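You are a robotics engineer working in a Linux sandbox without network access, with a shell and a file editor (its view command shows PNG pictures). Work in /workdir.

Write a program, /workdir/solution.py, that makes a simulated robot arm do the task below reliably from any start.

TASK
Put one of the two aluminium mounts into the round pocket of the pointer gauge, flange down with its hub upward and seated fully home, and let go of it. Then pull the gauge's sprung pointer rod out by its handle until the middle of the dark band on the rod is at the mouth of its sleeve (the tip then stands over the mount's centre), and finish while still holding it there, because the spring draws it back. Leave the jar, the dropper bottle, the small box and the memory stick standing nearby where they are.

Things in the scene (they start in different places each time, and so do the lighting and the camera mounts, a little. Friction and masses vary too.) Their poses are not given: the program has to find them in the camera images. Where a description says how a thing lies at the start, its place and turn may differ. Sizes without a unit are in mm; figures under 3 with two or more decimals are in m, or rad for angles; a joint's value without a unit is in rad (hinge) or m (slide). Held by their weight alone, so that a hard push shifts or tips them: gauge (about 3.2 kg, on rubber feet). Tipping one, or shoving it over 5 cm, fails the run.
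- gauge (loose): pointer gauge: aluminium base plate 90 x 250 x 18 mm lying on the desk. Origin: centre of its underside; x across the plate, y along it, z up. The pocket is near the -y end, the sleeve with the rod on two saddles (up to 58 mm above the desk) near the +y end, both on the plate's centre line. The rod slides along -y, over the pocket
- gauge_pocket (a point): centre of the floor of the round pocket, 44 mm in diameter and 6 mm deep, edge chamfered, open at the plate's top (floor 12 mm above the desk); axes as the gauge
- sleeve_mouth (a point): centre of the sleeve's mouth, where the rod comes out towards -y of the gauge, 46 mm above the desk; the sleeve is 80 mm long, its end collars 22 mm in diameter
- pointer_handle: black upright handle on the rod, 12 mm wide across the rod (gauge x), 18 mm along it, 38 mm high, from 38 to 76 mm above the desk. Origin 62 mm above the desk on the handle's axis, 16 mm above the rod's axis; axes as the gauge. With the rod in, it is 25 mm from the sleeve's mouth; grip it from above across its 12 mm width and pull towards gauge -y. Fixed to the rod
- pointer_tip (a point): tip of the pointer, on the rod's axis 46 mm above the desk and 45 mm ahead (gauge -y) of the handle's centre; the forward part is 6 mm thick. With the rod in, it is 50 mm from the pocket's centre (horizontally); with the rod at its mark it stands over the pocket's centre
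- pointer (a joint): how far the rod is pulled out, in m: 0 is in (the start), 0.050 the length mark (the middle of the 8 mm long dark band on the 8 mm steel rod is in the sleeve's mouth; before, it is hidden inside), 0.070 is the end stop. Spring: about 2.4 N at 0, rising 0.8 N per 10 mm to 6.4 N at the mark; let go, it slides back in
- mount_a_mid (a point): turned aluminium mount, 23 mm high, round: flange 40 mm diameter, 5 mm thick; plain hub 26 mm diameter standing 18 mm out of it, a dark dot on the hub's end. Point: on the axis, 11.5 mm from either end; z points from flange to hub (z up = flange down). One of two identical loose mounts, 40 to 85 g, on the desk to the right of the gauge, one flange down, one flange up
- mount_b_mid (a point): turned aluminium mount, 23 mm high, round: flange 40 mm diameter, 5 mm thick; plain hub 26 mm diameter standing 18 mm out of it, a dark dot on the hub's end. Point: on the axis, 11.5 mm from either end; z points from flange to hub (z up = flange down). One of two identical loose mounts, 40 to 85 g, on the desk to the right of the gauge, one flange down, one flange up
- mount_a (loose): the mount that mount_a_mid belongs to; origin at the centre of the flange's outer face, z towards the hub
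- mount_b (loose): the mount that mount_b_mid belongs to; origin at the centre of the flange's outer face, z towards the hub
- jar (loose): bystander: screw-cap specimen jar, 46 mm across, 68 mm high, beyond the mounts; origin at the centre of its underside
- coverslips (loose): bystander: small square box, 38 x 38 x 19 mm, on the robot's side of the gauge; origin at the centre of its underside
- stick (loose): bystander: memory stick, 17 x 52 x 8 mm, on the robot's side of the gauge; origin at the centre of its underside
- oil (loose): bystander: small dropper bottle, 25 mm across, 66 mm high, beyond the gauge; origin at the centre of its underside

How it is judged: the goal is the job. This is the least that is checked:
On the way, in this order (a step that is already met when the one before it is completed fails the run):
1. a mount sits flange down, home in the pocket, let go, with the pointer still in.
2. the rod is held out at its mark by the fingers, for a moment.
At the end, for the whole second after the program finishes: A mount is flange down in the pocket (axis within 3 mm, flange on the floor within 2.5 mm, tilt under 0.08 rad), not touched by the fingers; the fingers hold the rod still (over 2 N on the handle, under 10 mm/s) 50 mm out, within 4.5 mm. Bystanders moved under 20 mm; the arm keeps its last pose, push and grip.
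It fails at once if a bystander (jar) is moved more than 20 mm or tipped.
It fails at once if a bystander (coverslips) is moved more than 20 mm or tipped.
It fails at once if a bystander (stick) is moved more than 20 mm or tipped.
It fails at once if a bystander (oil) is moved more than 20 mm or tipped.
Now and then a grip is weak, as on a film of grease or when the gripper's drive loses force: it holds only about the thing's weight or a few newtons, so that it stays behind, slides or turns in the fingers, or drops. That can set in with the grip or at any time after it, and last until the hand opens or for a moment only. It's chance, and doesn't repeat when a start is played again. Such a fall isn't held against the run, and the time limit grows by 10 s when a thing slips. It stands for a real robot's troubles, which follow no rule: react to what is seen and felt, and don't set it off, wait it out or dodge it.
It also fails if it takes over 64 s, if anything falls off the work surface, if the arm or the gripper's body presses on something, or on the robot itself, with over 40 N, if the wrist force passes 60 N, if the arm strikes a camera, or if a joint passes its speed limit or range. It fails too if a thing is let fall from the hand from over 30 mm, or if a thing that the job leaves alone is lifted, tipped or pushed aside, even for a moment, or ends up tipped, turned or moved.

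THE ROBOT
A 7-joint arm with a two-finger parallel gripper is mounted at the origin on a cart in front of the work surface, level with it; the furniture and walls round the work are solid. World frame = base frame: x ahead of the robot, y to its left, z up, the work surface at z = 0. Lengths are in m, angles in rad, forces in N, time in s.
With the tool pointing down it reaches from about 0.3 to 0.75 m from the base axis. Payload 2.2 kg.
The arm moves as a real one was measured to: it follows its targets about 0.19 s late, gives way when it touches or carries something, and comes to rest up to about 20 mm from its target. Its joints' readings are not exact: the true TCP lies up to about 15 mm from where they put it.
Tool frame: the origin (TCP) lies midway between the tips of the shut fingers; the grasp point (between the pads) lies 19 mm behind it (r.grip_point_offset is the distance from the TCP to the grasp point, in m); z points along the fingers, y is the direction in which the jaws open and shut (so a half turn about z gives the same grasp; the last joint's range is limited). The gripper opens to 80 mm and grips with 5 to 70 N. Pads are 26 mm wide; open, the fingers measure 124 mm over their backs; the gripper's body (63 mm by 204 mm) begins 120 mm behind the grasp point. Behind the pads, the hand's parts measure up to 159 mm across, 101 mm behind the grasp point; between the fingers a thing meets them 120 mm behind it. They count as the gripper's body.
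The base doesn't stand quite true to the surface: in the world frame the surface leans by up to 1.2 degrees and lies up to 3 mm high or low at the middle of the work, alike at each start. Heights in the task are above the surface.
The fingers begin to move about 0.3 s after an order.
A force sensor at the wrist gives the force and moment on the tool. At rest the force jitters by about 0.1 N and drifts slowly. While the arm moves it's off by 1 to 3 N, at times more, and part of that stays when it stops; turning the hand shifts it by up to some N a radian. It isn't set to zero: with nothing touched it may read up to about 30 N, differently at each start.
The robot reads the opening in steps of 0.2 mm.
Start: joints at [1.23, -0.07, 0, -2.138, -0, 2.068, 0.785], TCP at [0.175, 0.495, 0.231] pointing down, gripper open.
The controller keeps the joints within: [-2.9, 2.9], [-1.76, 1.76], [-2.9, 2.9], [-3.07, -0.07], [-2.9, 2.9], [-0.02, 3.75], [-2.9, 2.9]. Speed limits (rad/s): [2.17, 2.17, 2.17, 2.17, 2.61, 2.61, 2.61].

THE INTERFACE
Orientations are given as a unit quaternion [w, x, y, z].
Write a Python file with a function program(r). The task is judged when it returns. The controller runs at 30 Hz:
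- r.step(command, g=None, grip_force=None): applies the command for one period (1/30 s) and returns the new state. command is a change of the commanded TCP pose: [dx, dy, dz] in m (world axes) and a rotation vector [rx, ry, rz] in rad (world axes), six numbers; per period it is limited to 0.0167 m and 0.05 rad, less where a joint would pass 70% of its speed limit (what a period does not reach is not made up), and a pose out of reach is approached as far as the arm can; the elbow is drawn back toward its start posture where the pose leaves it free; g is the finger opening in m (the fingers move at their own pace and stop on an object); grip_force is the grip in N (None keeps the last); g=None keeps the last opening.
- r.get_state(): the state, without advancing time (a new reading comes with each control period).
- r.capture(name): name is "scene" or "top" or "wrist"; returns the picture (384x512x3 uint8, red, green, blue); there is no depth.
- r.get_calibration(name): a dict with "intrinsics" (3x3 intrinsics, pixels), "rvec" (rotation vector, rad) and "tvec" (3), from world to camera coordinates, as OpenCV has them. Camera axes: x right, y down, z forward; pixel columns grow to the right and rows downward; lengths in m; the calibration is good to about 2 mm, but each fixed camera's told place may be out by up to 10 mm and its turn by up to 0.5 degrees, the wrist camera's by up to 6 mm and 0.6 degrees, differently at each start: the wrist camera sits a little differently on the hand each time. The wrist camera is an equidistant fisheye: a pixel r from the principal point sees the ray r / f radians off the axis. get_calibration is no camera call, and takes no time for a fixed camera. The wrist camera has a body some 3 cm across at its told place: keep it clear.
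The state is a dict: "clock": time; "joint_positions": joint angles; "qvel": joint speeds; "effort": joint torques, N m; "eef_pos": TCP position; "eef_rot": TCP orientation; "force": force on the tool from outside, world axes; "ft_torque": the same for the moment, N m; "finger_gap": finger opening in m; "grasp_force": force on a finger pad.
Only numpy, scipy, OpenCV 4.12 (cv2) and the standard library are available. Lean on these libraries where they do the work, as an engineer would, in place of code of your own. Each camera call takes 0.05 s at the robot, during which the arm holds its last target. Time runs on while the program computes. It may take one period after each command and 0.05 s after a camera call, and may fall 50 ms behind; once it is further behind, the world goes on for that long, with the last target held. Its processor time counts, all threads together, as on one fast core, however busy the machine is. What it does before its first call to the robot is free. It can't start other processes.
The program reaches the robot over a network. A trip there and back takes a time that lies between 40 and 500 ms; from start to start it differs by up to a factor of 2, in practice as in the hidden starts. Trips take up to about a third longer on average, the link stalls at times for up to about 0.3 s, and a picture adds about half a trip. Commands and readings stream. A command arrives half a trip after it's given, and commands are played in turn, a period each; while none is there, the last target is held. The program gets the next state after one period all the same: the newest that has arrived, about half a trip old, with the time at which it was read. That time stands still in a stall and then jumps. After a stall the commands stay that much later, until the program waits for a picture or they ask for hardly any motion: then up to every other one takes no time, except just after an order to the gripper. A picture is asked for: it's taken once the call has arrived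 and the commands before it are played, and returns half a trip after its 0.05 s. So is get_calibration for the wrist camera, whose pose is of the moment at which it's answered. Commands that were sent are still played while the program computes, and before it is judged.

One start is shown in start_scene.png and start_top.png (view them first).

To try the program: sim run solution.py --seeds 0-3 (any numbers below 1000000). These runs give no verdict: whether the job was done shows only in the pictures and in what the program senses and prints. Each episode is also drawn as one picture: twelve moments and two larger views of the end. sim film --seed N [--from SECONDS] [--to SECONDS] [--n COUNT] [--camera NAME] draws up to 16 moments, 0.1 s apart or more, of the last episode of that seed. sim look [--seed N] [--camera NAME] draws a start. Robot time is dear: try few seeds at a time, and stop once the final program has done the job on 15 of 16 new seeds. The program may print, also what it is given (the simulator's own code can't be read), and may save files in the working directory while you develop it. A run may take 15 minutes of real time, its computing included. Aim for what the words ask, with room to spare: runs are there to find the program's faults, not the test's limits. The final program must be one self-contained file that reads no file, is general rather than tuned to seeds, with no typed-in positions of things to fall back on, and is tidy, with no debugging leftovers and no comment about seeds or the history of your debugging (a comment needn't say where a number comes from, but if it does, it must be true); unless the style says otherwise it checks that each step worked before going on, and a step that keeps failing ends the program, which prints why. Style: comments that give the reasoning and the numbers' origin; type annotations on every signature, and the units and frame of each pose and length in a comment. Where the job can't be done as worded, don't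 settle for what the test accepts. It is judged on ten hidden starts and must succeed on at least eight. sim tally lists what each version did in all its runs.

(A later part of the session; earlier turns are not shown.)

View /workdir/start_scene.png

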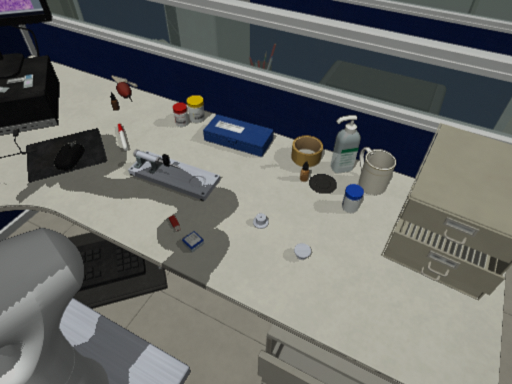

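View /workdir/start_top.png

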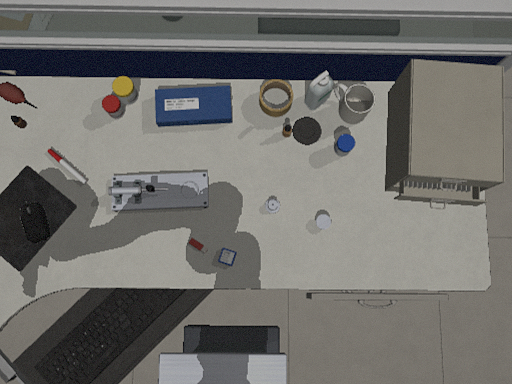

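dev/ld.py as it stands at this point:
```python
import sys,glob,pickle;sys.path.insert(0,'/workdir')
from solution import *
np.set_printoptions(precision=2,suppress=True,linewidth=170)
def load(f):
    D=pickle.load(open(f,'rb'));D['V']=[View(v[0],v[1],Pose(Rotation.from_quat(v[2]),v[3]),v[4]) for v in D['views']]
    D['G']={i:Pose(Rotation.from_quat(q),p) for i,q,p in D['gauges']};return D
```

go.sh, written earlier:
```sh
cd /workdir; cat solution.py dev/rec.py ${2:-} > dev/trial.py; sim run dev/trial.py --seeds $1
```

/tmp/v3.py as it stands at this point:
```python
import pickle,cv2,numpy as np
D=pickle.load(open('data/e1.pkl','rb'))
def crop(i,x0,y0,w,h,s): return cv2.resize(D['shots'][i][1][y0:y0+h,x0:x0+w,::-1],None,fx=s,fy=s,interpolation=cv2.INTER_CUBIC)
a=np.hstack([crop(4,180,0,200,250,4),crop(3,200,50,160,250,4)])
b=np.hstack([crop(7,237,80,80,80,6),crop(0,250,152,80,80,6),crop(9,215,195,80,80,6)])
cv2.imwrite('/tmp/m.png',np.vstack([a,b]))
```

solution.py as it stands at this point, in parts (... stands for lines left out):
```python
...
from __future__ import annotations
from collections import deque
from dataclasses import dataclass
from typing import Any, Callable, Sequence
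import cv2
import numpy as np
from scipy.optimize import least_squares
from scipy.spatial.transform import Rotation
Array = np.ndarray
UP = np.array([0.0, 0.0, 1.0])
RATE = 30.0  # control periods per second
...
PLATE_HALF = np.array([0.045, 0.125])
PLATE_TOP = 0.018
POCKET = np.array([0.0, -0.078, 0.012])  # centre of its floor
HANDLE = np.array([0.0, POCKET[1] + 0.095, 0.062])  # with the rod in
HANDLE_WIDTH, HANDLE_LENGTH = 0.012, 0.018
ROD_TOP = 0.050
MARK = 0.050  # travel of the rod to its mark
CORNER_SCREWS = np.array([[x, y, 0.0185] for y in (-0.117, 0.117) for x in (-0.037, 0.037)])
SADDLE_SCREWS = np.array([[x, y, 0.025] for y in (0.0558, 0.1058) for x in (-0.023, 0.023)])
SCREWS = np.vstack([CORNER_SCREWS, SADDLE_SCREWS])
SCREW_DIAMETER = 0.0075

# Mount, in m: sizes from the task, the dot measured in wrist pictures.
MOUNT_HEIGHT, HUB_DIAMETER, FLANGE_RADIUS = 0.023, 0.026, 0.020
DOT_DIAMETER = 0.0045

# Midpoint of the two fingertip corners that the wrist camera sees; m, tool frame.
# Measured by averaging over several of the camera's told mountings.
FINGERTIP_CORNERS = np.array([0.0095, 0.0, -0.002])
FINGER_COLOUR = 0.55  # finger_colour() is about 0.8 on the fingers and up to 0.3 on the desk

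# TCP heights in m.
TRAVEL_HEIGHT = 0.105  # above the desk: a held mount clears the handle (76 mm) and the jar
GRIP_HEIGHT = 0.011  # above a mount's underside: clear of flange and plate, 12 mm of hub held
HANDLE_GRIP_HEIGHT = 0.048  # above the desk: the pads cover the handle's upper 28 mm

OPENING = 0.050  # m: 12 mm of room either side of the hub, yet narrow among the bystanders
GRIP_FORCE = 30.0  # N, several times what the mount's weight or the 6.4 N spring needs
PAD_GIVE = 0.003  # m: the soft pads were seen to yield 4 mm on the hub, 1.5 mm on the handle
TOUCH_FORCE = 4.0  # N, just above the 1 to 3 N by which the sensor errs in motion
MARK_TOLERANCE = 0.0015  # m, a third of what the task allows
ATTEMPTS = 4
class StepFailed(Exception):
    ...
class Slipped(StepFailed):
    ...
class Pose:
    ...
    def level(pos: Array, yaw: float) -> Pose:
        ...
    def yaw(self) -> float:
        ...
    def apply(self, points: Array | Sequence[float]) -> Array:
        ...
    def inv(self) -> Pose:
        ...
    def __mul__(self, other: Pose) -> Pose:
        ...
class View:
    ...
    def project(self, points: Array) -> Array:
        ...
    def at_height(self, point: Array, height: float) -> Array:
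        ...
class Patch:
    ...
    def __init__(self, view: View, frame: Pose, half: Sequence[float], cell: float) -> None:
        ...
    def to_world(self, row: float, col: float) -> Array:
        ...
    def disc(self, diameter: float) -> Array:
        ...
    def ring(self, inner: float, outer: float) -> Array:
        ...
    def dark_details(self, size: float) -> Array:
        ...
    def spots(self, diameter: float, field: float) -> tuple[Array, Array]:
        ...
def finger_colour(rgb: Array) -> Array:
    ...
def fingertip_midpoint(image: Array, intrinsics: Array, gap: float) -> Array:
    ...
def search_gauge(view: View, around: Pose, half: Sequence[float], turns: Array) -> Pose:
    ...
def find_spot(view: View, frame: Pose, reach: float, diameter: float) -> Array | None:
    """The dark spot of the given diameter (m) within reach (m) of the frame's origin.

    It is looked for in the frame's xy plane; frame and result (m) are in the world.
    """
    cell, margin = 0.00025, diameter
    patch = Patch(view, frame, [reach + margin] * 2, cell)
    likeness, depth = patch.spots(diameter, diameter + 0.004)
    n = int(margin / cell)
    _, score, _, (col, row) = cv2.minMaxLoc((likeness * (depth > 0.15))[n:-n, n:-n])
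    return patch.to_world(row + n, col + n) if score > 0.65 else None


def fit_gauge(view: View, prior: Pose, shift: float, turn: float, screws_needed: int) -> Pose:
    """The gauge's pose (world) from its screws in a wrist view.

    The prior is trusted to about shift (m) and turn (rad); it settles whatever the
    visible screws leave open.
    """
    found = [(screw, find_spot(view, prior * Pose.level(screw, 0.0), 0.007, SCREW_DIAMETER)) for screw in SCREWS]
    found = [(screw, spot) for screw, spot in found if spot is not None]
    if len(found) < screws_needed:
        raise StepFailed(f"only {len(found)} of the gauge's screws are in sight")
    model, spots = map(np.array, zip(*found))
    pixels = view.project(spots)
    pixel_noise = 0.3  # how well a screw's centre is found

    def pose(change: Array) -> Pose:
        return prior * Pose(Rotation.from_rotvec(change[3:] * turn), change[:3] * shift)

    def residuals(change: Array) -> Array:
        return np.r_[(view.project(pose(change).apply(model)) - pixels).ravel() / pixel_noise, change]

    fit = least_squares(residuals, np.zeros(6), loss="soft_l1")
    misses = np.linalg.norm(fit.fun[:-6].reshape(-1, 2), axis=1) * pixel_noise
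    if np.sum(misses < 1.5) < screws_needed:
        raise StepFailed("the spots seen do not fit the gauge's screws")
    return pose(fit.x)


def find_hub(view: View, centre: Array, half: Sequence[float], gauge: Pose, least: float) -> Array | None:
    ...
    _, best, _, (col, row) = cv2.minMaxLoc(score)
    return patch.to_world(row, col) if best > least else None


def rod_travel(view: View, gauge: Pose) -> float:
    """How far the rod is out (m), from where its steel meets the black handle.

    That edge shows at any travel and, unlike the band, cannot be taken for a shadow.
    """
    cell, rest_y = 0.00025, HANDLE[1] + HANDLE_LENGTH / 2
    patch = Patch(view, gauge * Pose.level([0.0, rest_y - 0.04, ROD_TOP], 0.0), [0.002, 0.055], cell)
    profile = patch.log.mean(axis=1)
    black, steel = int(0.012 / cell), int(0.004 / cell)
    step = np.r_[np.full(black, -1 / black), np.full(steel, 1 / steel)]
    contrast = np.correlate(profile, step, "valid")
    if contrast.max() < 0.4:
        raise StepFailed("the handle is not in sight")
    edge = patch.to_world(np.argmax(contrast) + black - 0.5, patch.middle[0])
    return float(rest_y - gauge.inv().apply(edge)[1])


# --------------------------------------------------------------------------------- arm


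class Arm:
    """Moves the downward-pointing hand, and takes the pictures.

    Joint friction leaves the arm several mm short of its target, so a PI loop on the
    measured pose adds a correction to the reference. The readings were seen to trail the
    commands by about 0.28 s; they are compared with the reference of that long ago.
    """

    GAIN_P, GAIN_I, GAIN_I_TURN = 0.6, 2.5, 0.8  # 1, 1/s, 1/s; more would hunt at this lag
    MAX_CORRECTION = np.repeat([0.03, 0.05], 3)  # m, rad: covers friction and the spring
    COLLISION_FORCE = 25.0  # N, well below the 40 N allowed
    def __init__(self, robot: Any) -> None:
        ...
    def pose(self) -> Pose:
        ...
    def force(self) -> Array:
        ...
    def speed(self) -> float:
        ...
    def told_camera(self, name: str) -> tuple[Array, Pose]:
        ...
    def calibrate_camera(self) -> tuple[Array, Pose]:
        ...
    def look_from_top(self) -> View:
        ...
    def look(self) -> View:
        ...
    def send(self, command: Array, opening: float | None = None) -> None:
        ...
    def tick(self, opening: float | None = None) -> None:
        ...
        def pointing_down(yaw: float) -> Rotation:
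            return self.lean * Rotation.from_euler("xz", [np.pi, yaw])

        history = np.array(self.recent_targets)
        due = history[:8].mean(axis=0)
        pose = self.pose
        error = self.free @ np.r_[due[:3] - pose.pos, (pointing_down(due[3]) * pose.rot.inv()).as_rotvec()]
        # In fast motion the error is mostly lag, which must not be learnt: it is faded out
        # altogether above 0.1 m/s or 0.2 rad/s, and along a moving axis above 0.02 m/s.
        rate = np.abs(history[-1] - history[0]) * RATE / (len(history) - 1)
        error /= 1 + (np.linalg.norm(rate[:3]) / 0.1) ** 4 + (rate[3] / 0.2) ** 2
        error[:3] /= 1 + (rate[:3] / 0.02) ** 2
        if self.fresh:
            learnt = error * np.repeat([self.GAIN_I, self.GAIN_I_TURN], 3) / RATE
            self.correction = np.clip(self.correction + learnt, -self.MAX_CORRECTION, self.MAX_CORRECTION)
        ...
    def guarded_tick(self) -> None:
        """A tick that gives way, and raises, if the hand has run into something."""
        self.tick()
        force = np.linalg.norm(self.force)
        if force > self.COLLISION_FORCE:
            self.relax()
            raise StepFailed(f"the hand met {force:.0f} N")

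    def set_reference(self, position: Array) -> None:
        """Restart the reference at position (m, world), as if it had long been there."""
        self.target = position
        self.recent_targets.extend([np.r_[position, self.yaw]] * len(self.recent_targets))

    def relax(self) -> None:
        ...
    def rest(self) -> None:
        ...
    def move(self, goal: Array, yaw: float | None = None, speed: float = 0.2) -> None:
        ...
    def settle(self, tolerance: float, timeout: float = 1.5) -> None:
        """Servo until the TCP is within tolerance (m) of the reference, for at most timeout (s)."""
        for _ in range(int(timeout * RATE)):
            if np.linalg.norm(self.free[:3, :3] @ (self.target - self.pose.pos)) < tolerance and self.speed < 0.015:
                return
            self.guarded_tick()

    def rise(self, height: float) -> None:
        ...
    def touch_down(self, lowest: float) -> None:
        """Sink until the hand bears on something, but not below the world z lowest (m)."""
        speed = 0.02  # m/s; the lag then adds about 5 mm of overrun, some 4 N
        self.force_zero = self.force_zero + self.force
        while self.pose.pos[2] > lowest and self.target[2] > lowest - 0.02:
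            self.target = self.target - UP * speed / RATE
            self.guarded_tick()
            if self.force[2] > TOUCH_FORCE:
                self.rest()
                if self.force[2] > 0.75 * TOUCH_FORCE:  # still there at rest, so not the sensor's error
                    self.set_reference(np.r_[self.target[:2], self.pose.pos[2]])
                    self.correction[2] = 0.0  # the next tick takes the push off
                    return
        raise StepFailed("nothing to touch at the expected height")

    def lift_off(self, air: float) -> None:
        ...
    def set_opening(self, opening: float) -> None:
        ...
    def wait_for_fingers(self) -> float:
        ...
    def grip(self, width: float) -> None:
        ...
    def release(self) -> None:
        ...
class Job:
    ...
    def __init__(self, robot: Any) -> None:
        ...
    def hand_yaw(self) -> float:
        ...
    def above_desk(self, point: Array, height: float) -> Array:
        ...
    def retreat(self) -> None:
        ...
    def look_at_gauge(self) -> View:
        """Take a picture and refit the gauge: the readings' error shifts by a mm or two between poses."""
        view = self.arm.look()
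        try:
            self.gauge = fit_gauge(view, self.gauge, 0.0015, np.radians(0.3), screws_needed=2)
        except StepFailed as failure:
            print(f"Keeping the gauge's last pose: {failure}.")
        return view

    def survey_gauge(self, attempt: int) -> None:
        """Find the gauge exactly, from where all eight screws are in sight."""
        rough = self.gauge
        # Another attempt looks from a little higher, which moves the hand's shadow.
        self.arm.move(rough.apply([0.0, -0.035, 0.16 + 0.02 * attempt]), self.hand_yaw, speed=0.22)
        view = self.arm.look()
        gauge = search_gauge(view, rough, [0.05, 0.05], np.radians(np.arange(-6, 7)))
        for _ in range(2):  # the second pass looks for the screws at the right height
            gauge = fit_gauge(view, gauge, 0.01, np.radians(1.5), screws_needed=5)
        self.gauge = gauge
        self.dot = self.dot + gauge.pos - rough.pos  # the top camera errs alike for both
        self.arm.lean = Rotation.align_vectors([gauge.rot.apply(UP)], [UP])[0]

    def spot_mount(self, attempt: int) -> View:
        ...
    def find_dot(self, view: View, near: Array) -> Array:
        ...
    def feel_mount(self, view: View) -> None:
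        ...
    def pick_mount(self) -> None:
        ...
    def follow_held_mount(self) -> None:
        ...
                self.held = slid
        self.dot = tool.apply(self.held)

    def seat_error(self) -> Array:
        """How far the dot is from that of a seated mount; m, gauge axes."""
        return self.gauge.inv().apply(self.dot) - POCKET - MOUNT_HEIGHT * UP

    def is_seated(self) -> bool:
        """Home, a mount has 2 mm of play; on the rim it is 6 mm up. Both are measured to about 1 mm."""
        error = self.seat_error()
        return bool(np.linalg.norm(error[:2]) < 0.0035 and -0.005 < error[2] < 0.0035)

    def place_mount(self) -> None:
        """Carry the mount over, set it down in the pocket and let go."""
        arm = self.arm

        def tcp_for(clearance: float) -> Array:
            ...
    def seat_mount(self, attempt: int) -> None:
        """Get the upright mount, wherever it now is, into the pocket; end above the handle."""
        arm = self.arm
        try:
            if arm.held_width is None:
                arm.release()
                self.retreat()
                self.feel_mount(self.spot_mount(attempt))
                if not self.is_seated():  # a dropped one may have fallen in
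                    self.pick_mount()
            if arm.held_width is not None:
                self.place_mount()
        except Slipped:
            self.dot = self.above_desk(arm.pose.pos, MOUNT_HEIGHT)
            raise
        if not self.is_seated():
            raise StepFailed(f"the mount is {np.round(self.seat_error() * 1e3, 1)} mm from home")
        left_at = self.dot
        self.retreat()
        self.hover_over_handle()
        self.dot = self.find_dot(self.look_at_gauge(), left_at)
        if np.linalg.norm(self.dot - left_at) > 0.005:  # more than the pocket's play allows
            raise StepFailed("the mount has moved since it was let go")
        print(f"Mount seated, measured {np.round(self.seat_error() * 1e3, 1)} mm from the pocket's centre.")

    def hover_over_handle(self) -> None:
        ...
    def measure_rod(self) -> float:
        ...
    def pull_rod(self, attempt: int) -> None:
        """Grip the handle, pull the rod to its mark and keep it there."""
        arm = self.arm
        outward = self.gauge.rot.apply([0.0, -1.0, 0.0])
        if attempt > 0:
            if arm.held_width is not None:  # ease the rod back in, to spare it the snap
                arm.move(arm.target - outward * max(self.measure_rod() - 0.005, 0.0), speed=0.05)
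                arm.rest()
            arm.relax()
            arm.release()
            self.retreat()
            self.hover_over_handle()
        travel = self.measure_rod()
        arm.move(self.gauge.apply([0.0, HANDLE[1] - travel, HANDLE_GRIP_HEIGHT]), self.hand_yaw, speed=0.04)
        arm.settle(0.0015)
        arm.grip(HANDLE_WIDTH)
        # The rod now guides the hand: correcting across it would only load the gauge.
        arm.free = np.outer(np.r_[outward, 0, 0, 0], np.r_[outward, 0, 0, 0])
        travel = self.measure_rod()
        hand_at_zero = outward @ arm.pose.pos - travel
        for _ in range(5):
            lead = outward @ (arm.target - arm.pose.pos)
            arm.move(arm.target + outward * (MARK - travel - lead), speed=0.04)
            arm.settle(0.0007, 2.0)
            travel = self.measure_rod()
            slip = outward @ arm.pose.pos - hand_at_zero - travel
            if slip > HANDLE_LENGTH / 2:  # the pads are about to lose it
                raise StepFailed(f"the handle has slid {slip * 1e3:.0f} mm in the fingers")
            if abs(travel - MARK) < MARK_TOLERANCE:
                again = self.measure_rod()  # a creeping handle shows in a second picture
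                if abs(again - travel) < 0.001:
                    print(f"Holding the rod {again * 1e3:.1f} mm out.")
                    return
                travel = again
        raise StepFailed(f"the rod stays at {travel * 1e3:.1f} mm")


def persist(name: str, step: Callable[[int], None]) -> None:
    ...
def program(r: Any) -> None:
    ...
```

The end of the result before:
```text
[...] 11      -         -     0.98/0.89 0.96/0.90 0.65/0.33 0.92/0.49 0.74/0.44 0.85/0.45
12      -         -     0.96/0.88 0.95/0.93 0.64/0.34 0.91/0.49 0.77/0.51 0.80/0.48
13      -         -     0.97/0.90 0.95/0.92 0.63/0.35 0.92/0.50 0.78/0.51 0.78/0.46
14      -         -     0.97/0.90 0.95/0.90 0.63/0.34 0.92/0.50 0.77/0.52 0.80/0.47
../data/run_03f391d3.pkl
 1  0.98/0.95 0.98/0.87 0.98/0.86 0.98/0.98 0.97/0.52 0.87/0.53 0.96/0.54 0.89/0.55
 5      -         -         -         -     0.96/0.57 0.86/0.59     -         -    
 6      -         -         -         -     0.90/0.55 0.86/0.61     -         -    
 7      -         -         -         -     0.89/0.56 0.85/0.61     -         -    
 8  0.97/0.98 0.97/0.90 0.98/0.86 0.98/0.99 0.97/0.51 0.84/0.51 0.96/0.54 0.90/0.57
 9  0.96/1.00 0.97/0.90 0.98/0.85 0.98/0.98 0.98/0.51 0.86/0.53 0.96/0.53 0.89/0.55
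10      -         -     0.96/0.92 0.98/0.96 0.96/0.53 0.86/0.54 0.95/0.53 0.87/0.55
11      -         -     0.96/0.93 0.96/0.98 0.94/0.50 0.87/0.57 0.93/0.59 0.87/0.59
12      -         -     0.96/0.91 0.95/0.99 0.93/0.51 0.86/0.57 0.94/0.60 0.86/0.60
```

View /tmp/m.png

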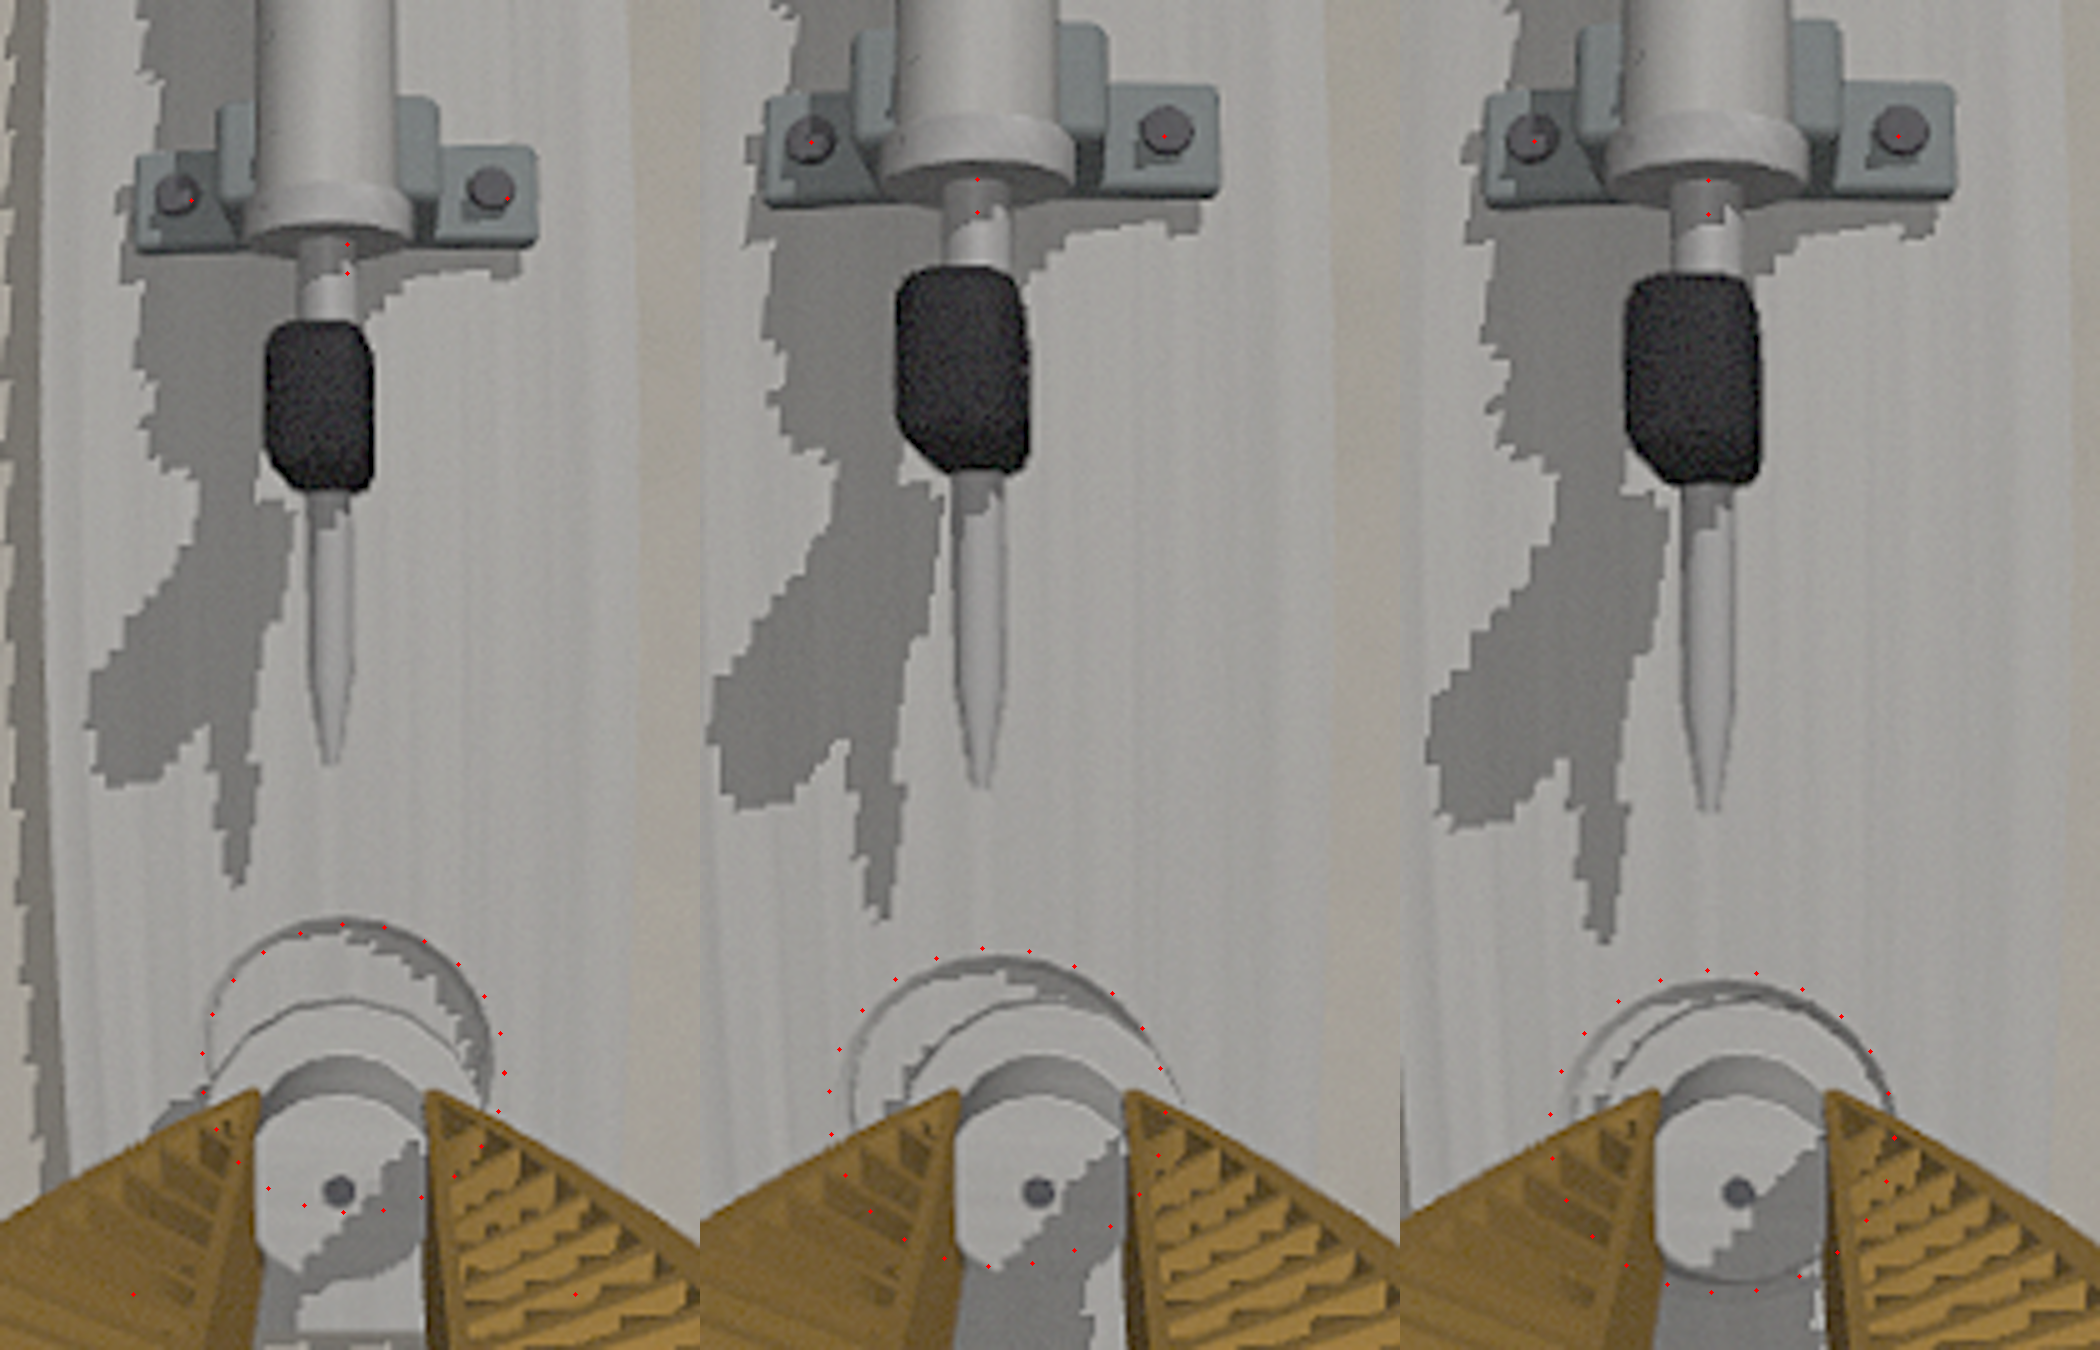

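```bash
cd /workdir; python3 - <<'E'
s=open('solution.py').read()
def rep(a,b):
    global s
    assert s.count(a)==1,(s.count(a),a); s=s.replace(a,b)
rep("FINGER_COLOUR = 0.55  # finger_colour() is about 0.8 on the fingers and up to 0.3 on the desk","FINGER_COLOUR = 0.35  # finger_colour() is about 0.5 or more on the fingers, under 0.2 on the desk")
rep("(depth > 0.15))[n:-n, n:-n])","(depth > 0.1))[n:-n, n:-n])")
rep("if score > 0.65 else None","if score > 0.58 else None  # 0.65 with a shadow's edge across")
rep("def fit_gauge(view: View, prior: Pose, shift: float, turn: float,","def fit_gauge(view: View, prior: Pose, shift: Sequence[float], turn: float,")
rep("trusted to about shift (m) and turn","trusted to about shift (m, per gauge axis) and turn")
rep("fit_gauge(view, gauge, 0.01, np","fit_gauge(view, gauge, [0.01] * 3, np")
rep('''        """Take a picture and refit the gauge: the readings' error shifts by a mm or two between poses."""''','''        """Take a picture and refit the gauge.

        Between poses the readings were seen to shift it by up to 2.5 mm sideways, but
        only by about 0.4 mm in height and 0.1 degree; so even one screw is of use.
        """''')
rep("0.0015, np.radians(0.3), screws_needed=2","[0.002, 0.002, 0.0004], np.radians(0.1), screws_needed=1")
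rep('''    def is_seated(self) -> bool:
        """Home, a mount has 2 mm of play; on the rim it is 6 mm up. Both are measured to about 1 mm."""
        error = self.seat_error()
        return bool(np.linalg.norm(error[:2]) < 0.0035 and -0.005 < error[2] < 0.0035)''','''    def is_seated(self, height_tolerance: float = 0.003) -> bool:
        """Whether the dot is that of a seated mount, to height_tolerance (m).

        Home, a mount has 2 mm of play; held level on the rim it is 6 mm higher.
        Both are measured to about 1 mm.
        """
        error = self.seat_error()
        return bool(np.linalg.norm(error[:2]) < 0.004 and -0.005 < error[2] < height_tolerance)''')
rep('''                if not self.is_seated():  # a dropped one may have fallen in
''','''                # A dropped one may have fallen in; leaning on the rim it is only 3 mm higher.
                if not self.is_seated(height_tolerance=0.0015):
''')
rep('''    MAX_CORRECTION =''','''    YIELD = 0.002  # m/s per N, across a guided motion; as slow as the PI loop at some 600 N/m
    MAX_CORRECTION =''')
rep('''            self.correction = np.clip(''','''            learnt[:3] += (np.eye(3) - self.free[:3, :3]) @ self.force * self.YIELD / RATE
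            self.correction = np.clip(''')
rep('''        for _ in range(int(timeout * RATE)):
            if np.linalg.norm(self.free[:3, :3] @ (self.target - self.pose.pos)) < tolerance and self.speed < 0.015:''','''        for _ in range(int(timeout * RATE)):
            if np.linalg.norm(self.free[:3, :3] @ (self.target - self.pose.pos)) < tolerance and self.speed < 0.01:''')
rep('''        self.force_zero = self.force_zero + self.force
        while''','''        self.zero_force()
        while''')
rep('''    def set_reference(''','''    def zero_force(self) -> None:
        """Take the present reading as no force; the hand must be touching nothing."""
        self.force_zero = self.force_zero + self.force

    def set_reference(''')
rep('''        arm.grip(HANDLE_WIDTH)
        # The rod now guides the hand: correcting across it would only load the gauge.
''','''        arm.zero_force()
        arm.grip(HANDLE_WIDTH)
        # The rod now guides the hand, which yields across it so as not to load the gauge.
''')
open('solution.py','w').write(s)
E
cd dev; python3 - <<'E'
from ld import *
K=np.array([[297.3,0,255.5],[0,297.3,191.5],[0,0,1]]);out=[];px=[]
ud=cv2.fisheye.undistortPoints
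def spy(p,*a): px[:]=p[:,0];return ud(p,*a)
cv2.fisheye.undistortPoints=spy
import solution
A=[]
for f in sorted(glob.glob('../data/wr/*.png')):
    im=cv2.imread(f);solution.FINGER_COLOUR=.55;o=fingertip_midpoint(im[...,::-1],K,.0805)*1e3;solution.FINGER_COLOUR=.35;n=fingertip_midpoint(im[...,::-1],K,.0805)*1e3;A.append(np.r_[n,n-o])
    for p in px:
        x,y=p.round().astype(int)-10;c=cv2.resize(im[y:y+20,x:x+20],None,fx=7,fy=7,interpolation=cv2.INTER_CUBIC);c=(255*(c/255.)**.6).astype('u1');cv2.circle(c,((p-[x,y]+.5)*7).astype(int),2,(255,0,0),-1);out.append(c)
A=np.array(A);print(A[:,:3].min(0),A[:,:3].max(0),A[:,:3].mean(0),np.median(A[abs(A[:,5])<10,3:],0))
cv2.imwrite('/tmp/m.png',np.vstack([np.hstack(out[i:i+12]) for i in range(0,96,12)]))
for f in sorted(glob.glob('../data/run*.pkl')):
    D=load(f);print(f);g=D['G'][1]
    for i in [1]+list(range(5,len(D['V']))):
        if i>1:g=fit_gauge(D['V'][i],g,[.002,.002,.0004],np.radians(.1),1)
        print(i,g.apply(POCKET)*1e3,g.rot.as_euler('ZYX',degrees=True),end='')
        try: print(' rod %.1f'%(rod_travel(D['V'][i],g)*1e3))
        except StepFailed: print()
E
```

View /tmp/m.png

```text
[-12.65   7.77 186.83] [ -2.25  18.25 196.4 ] [ -7.46  13.74 191.19] [-0.06 -0.06  1.17]
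../data/run_0343dbdb.pkl
1 [501.91  86.44  15.55] [-16.92  -2.3    0.22] rod -0.9
5 [500.33  87.87  15.38] [-16.89  -2.31   0.21] rod -6.1
6 [499.63  88.45  15.14] [-16.86  -2.32   0.19] rod -7.4
7 [499.82  88.46  15.05] [-16.83  -2.33   0.18] rod -7.4
8 [499.71  89.05  15.17] [-16.86  -2.33   0.22] rod -0.6
9 [499.79  89.18  15.26] [-16.86  -2.33   0.22] rod -0.6
10 [499.08  89.68  15.28] [-16.82  -2.33   0.24] rod -1.1
11 [499.57  88.75  15.28] [-16.82  -2.32   0.26] rod 48.6
12 [499.54  88.78  15.22] [-16.82  -2.32   0.28] rod 48.9
../data/run_03c19573.pkl
1 [493.68  16.68  14.65] [-5.31 -2.37 -0.39] rod -0.1
5 [492.68  17.68  14.55] [-5.29 -2.37 -0.4 ] rod -5.9
6 [491.73  17.93  14.67] [-5.29 -2.37 -0.39] rod -7.1
7 [491.76  17.96  14.84] [-5.27 -2.38 -0.38] rod -6.9
8 [491.97  19.47  14.58] [-5.21 -2.39 -0.35] rod 0.1
9 [492.06  19.3   14.5 ] [-5.21 -2.39 -0.32] rod 0.1
10 [491.22  19.63  14.43] [-5.21 -2.39 -0.31] rod 0.1
11 [491.85  18.44  14.39] [-5.2  -2.39 -0.33] rod 47.9
12 [491.96  18.45  14.34] [-5.2  -2.39 -0.34] rod 49.9
13 [491.95  18.43  14.37] [-5.19 -2.39 -0.33] rod 49.9
../data/run_03cecd1e.pkl
1 [457.12 -51.88  14.78] [-10.17  -1.49  -0.23] rod -0.4
5 [455.13 -50.83  14.59] [-10.15  -1.5   -0.24] rod -5.4
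6 [454.24 -50.2   14.38] [-10.13  -1.5   -0.25] rod -6.1
7 [454.16 -49.97  14.19] [-10.11  -1.51  -0.27] rod -5.6
8 [454.28 -49.9   14.  ] [-10.11  -1.51  -0.28] rod -5.6
9 [455.25 -49.    14.37] [-10.01  -1.54  -0.27] rod -0.1
10 [455.43 -49.03  14.5 ] [-9.98 -1.56 -0.28] rod -0.1
11 [454.54 -48.54  14.38] [-10.    -1.57  -0.27] rod -0.1
12 [454.84 -49.69  14.15] [-9.99 -1.58 -0.28] rod 48.4
13 [454.96 -49.91  14.14] [-9.97 -1.6  -0.26] rod 50.1
14 [455.01 -49.84  14.07] [-9.95 -1.61 -0.25] rod 50.4
../data/run_03f391d3.pkl
1 [ 504.66 -184.84   17.67] [-6.34 -2.24 -0.98] rod 0.4
5 [ 504.09 -183.6    17.5 ] [-6.36 -2.24 -0.99] rod -4.4
6 [ 503.77 -183.09   17.29] [-6.34 -2.25 -1.  ] rod -5.1
7 [ 503.87 -183.13   17.09] [-6.32 -2.26 -1.01] rod -5.4
8 [ 504.49 -182.34   17.21] [-6.27 -2.25 -1.  ] rod 0.9
9 [ 504.53 -182.34   17.13] [-6.22 -2.25 -0.98] rod 0.6
10 [ 504.21 -182.07   17.25] [-6.22 -2.26 -0.95] rod 0.6
11 [ 504.09 -182.97   17.35] [-6.28 -2.25 -0.91] rod 48.6
12 [ 504.03 -183.02   17.43] [-6.32 -2.25 -0.87] rod 48.6
```

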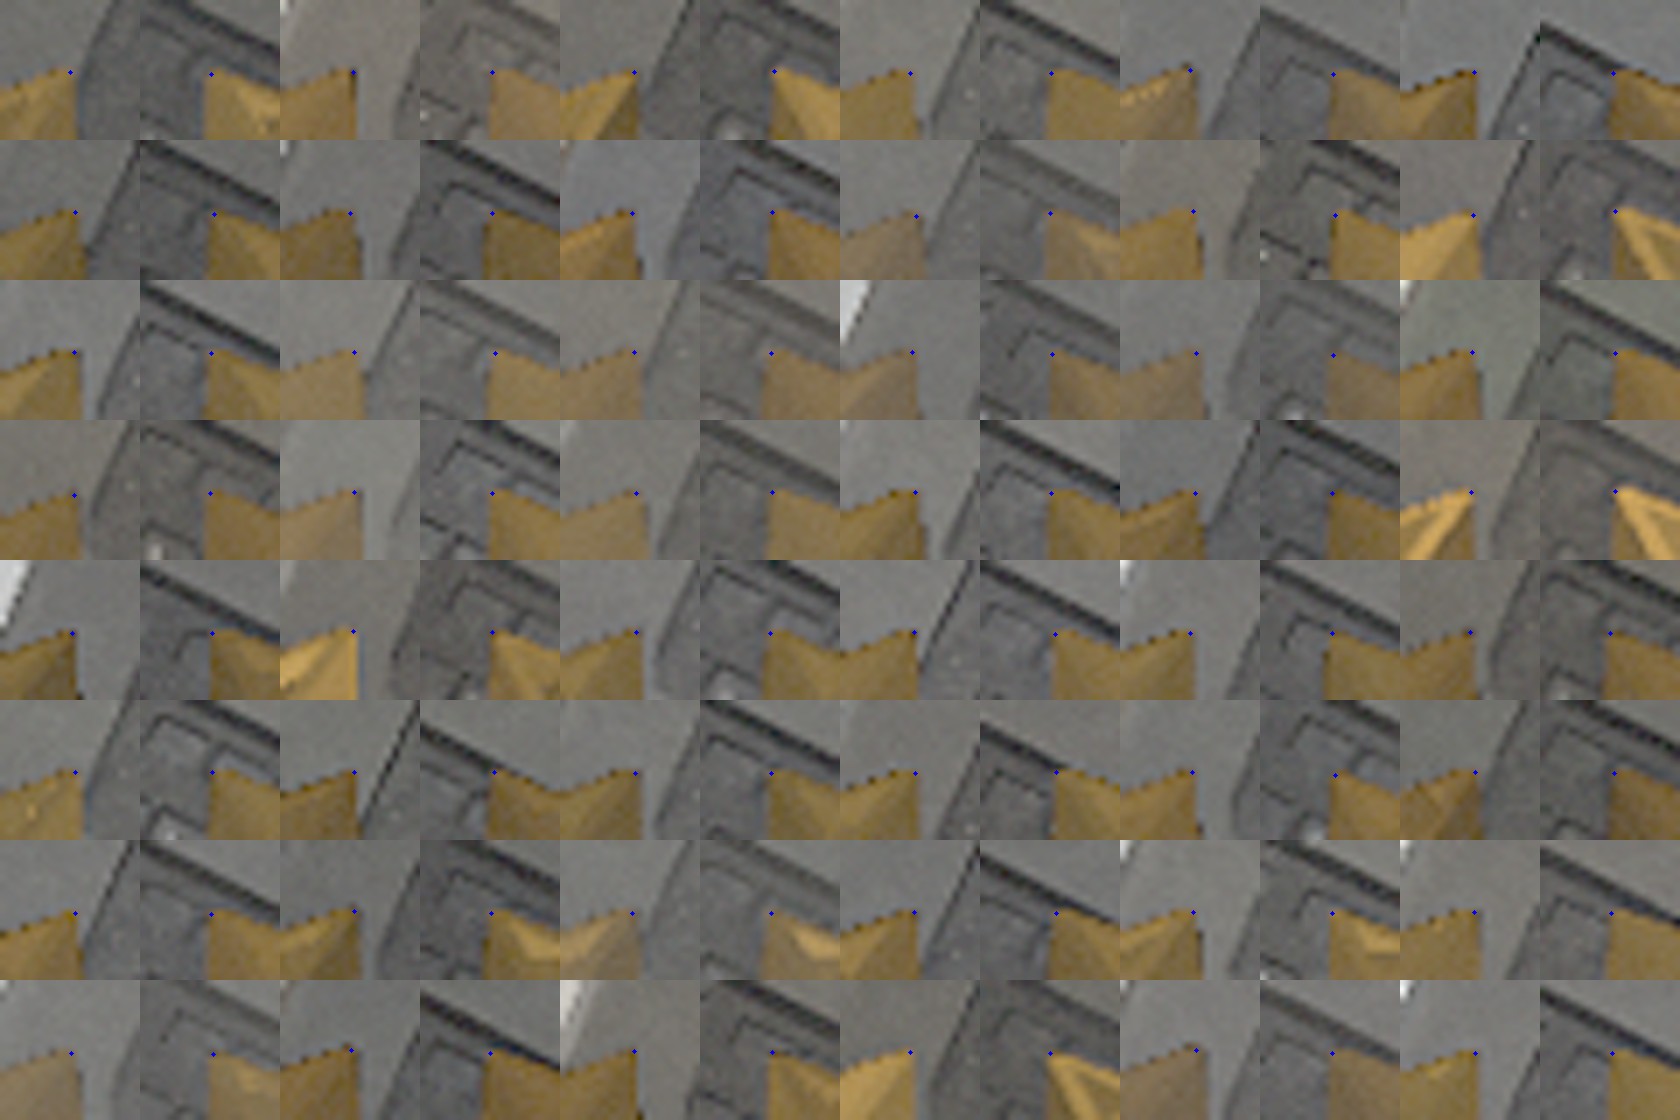

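```bash
cd /workdir; python3 - <<'E'
s=open('solution.py').read()
s=s.replace('''# Measured by averaging over several of the camera's told mountings.
FINGERTIP_CORNERS = np.array([0.0095, 0.0, -0.002])''','''# Its x was measured by averaging over several of the camera's told mountings.
FINGERTIP_CORNERS = np.array([0.0095, 0.0, 0.0])''')
s=s.replace('''cannot be taken for a shadow.
''','''cannot be taken for a shadow.
    The camera must be on the sleeve's side of the handle.
''')
open('solution.py','w').write(s)
E
mv data/run_* data/old; bash dev/go.sh 100-105 | sed 's/np.float64//; s/array//g'
```

```text
seed 100: ran (33.68 s, 0.23 s of it while the program computed)
  peaks (forces smoothed over 0.04 s; joint_speed as a share of its limit): {'wrist_N': 11.93, 'joint_speed': 0.34}
  printed:
       . survey_gauge 3.6 (([533. , 101.8,   2.4]), ([-19.9,  -2.7,   0.5]))
       . spot_mount 7.4 (([ 553. , -378.2,   25.4]), ([-10.,  -6.]))
       . feel_mount 11.8 [ 555.1 -377.3   28.4]
       . follow_held_mount 19.4 (([ 1.6, -1.5, 31.8]), ([  0.2,  -0.2, -11.8]))
       . follow_held_mount 21.8 (([3.1, 0.5, 0.5]), ([  0.2,  -0.2, -11.8]))
    Mount seated, measured [ 2.4 -0.1  0.6] mm from the pocket's centre.
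       . measure_rod 26.0 ((-0.4), ([-0.2, -0.1,  0.1]))
       . measure_rod 28.9 ((-0.4), ([-6.2, -0.9,  5.5]))
       . measure_rod 32.0 ((48.9), ([2.1, 6. , 0.3]))
       . measure_rod 32.3 ((48.9), ([2.1, 6.2, 0.1]))
    Holding the rod 48.9 mm out.
    data/run_04057255.pkl
seed 101: ran (34.03 s, 0.22 s of it while the program computed)
  peaks (forces smoothed over 0.04 s; joint_speed as a share of its limit): {'wrist_N': 9.83, 'joint_speed': 0.35}
  printed:
       . survey_gauge 4.2 (([560. ,  28.8,   1.4]), ([ 2.8, -2.7, -1.1]))
       . spot_mount 7.0 (([ 600. , -215.2,   24.4]), ([-5., -3.]))
       . feel_mount 11.2 [ 600.2 -212.6   29. ]
       . follow_held_mount 17.8 (([ 1.9, -2.3, 32. ]), ([  0.3,   0. , -12.1]))
       . follow_held_mount 20.2 (([ 2.1, -1.1,  1.5]), ([  0.3,   0. , -12.1]))
    Mount seated, measured [ 1.8 -1.7  1.2] mm from the pocket's centre.
       . measure_rod 24.4 ((-3.9), ([-0.1, -0.3,  0.9]))
       . measure_rod 28.7 ((0.1), ([-0.6,  0.1, -0.5]))
       . measure_rod 32.3 ((48.6), ([-1.5,  5.9,  1.4]))
       . measure_rod 32.6 ((48.4), ([-1.2,  6.1,  1.2]))
    Holding the rod 48.4 mm out.
    data/run_040808f0.pkl
seed 102: ran (34.97 s, 0.23 s of it while the program computed)
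  peaks (forces smoothed over 0.04 s; joint_speed as a share of its limit): {'wrist_N': 10.83, 'joint_speed': 0.35}
  printed:
       . survey_gauge 4.7 (([581.5,   7.5,   3.7]), ([ 6. , -2.2, -1.1]))
       . spot_mount 7.6 (([ 509.5, -262.5,   26.7]), ([-8., -2.]))
       . feel_mount 11.9 [ 510.5 -262.2   26.9]
       . follow_held_mount 18.6 (([ 4.9, -2.8, 30.8]), ([  0.5,   0. , -11.6]))
       . follow_held_mount 21.2 (([ 2.1, -1.6,  0. ]), ([  0.5,   0. , -11.6]))
    Mount seated, measured [ 1.8 -2.5 -0.4] mm from the pocket's centre.
       . measure_rod 25.4 ((0.1), ([-0. ,  0.4, -0.1]))
       . measure_rod 29.6 ((-0.1), ([-0.5, -0.1, -0.1]))
       . measure_rod 32.1 ((48.1), ([-0.6,  6.1,  0.5]))
       . measure_rod 33.2 ((50.1), ([-0.5,  6.6,  0.2]))
       . measure_rod 33.6 ((50.1), ([-0.7,  6.6, -0.1]))
    Holding the rod 50.1 mm out.
    data/run_03d52a5c.pkl
seed 103: ran (34.0 s, 0.27 s of it while the program computed)
  peaks (forces smoothed over 0.04 s; joint_speed as a share of its limit): {'wrist_N': 11.47, 'joint_speed': 0.42}
  printed:
       . survey_gauge 3.8 (([4.906e+02, 2.840e+01, 3.000e-01]), ([-11.8,  -2.2,  -0.4]))
       . spot_mount 7.3 (([ 633.6, -343.6,   23.3]), ([-6., -7.]))
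       . feel_mount 11.3 [ 635.3 -340.8   30.8]
       . follow_held_mount 19.1 (([ 1.3, -0.5, 31.1]), ([ -0.1,  -0.2, -12.5]))
       . follow_held_mount 21.5 (([ 2.7, -0.4,  1.3]), ([ -0.1,  -0.2, -12.5]))
    Mount seated, measured [ 2. -1.  1.] mm from the pocket's centre.
       . measure_rod 25.7 ((-0.1), ([ 0.3,  0.3, -0.1]))
       . measure_rod 28.8 ((-0.1), ([-4.8, -0.1,  2.9]))
       . measure_rod 31.3 ((48.1), ([ 1.1,  6.1, -0.5]))
       . measure_rod 32.3 ((50.1), ([ 1.2,  6.5, -0.2]))
       . measure_rod 32.6 ((50.1), ([ 1.2,  6.6, -0.2]))
    Holding the rod 50.1 mm out.
    data/run_03f566c8.pkl
seed 104: ran (51.33 s, 0.23 s of it while the program computed)
  peaks (forces smoothed over 0.04 s; joint_speed as a share of its limit): {'wrist_N': 15.86, 'joint_speed': 0.32}
  printed:
       . survey_gauge 3.8 (([560.6,  48.1,   2.9]), ([-11.1,  -3. ,  -0.4]))
    Seating the mount, attempt 1: the wrist camera shows no mount with its hub upward.
       . spot_mount 8.3 (([ 487.6, -352.9,   25.9]), ([-10.,  -4.]))
       . feel_mount 12.8 [ 488.6 -353.2   26.8]
       . follow_held_mount 19.8 (([ 1.7, -2.5, 30.6]), ([  0.1,   0. , -11.4]))
       . follow_held_mount 22.6 (([ 2.8, -0.4,  0.1]), ([  0.1,   0. , -11.4]))
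    Mount seated, measured [ 2.1 -1.2  0.7] mm from the pocket's centre.
       . measure_rod 26.6 ((73.1), ([-0.4,  0.2,  0.2]))
    Pulling the rod, attempt 1: the fingers closed to 1 mm on a thing of 12 mm.
       . measure_rod 33.2 ((73.1), ([ 0.1, -0.2, -0.2]))
    Pulling the rod, attempt 2: the fingers closed to 1 mm on a thing of 12 mm.
       . measure_rod 39.9 ((72.9), ([ 0.1, -0.1,  0. ]))
    Pulling the rod, attempt 3: the fingers closed to 1 mm on a thing of 12 mm.
       . measure_rod 46.5 ((72.9), ([ 0.2, -0.4,  0.1]))
    Pulling the rod, attempt 4: the fingers closed to 1 mm on a thing of 12 mm.
    Stopped: pulling the rod failed 4 times.
    data/run_03eed161.pkl
seed 105: ran (39.13 s, 0.3 s of it while the program computed)
  peaks (forces smoothed over 0.04 s; joint_speed as a share of its limit): {'wrist_N': 9.75, 'joint_speed': 0.34}
  printed:
       . survey_gauge 3.9 (([542.2,  31.7,   1.8]), ([-0.5, -2.5, -0.7]))
       . spot_mount 7.2 (([ 607.2, -345.3,   24.8]), ([-4., -6.]))
       . feel_mount 11.4 [ 607.8 -343.2   30.1]
       . follow_held_mount 18.8 (([ 0.8, -1.5, 31.9]), ([  0.,   0., -12.]))
       . follow_held_mount 21.2 (([ 2. , -0.8,  1. ]), ([  0.,   0., -12.]))
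    Mount seated, measured [ 1.6 -1.6  0.8] mm from the pocket's centre.
       . measure_rod 25.7 ((0.4), ([-0.1,  0.4,  0.8]))
       . measure_rod 29.9 ((-4.9), ([-0.8, -0.3,  0.5]))
       . measure_rod 33.1 ((47.9), ([-0.1,  6.8, -0. ]))
       . measure_rod 34.0 ((55.6), ([ 0.1,  6.8, -0.3]))
       . measure_rod 35.7 ((45.6), ([ 0.2,  5.9, -0.2]))
       . measure_rod 37.4 ((49.6), ([-0. ,  6.8,  0.1]))
       . measure_rod 37.8 ((49.6), ([-0. ,  6.8,  0. ]))
    Holding the rod 49.6 mm out.
    data/run_03d32a2b.pkl
seed 100 drawn, picture: /workdir/pics/film_17_100.png
seed 101 drawn, picture: /workdir/pics/film_17_101.png
seed 102 drawn, picture: /workdir/pics/film_17_102.png
seed 103 drawn, picture: /workdir/pics/film_17_103.png
seed 104 drawn, picture: /workdir/pics/film_17_104.png
seed 105 drawn, picture: /workdir/pics/film_17_105.png
6 run
```

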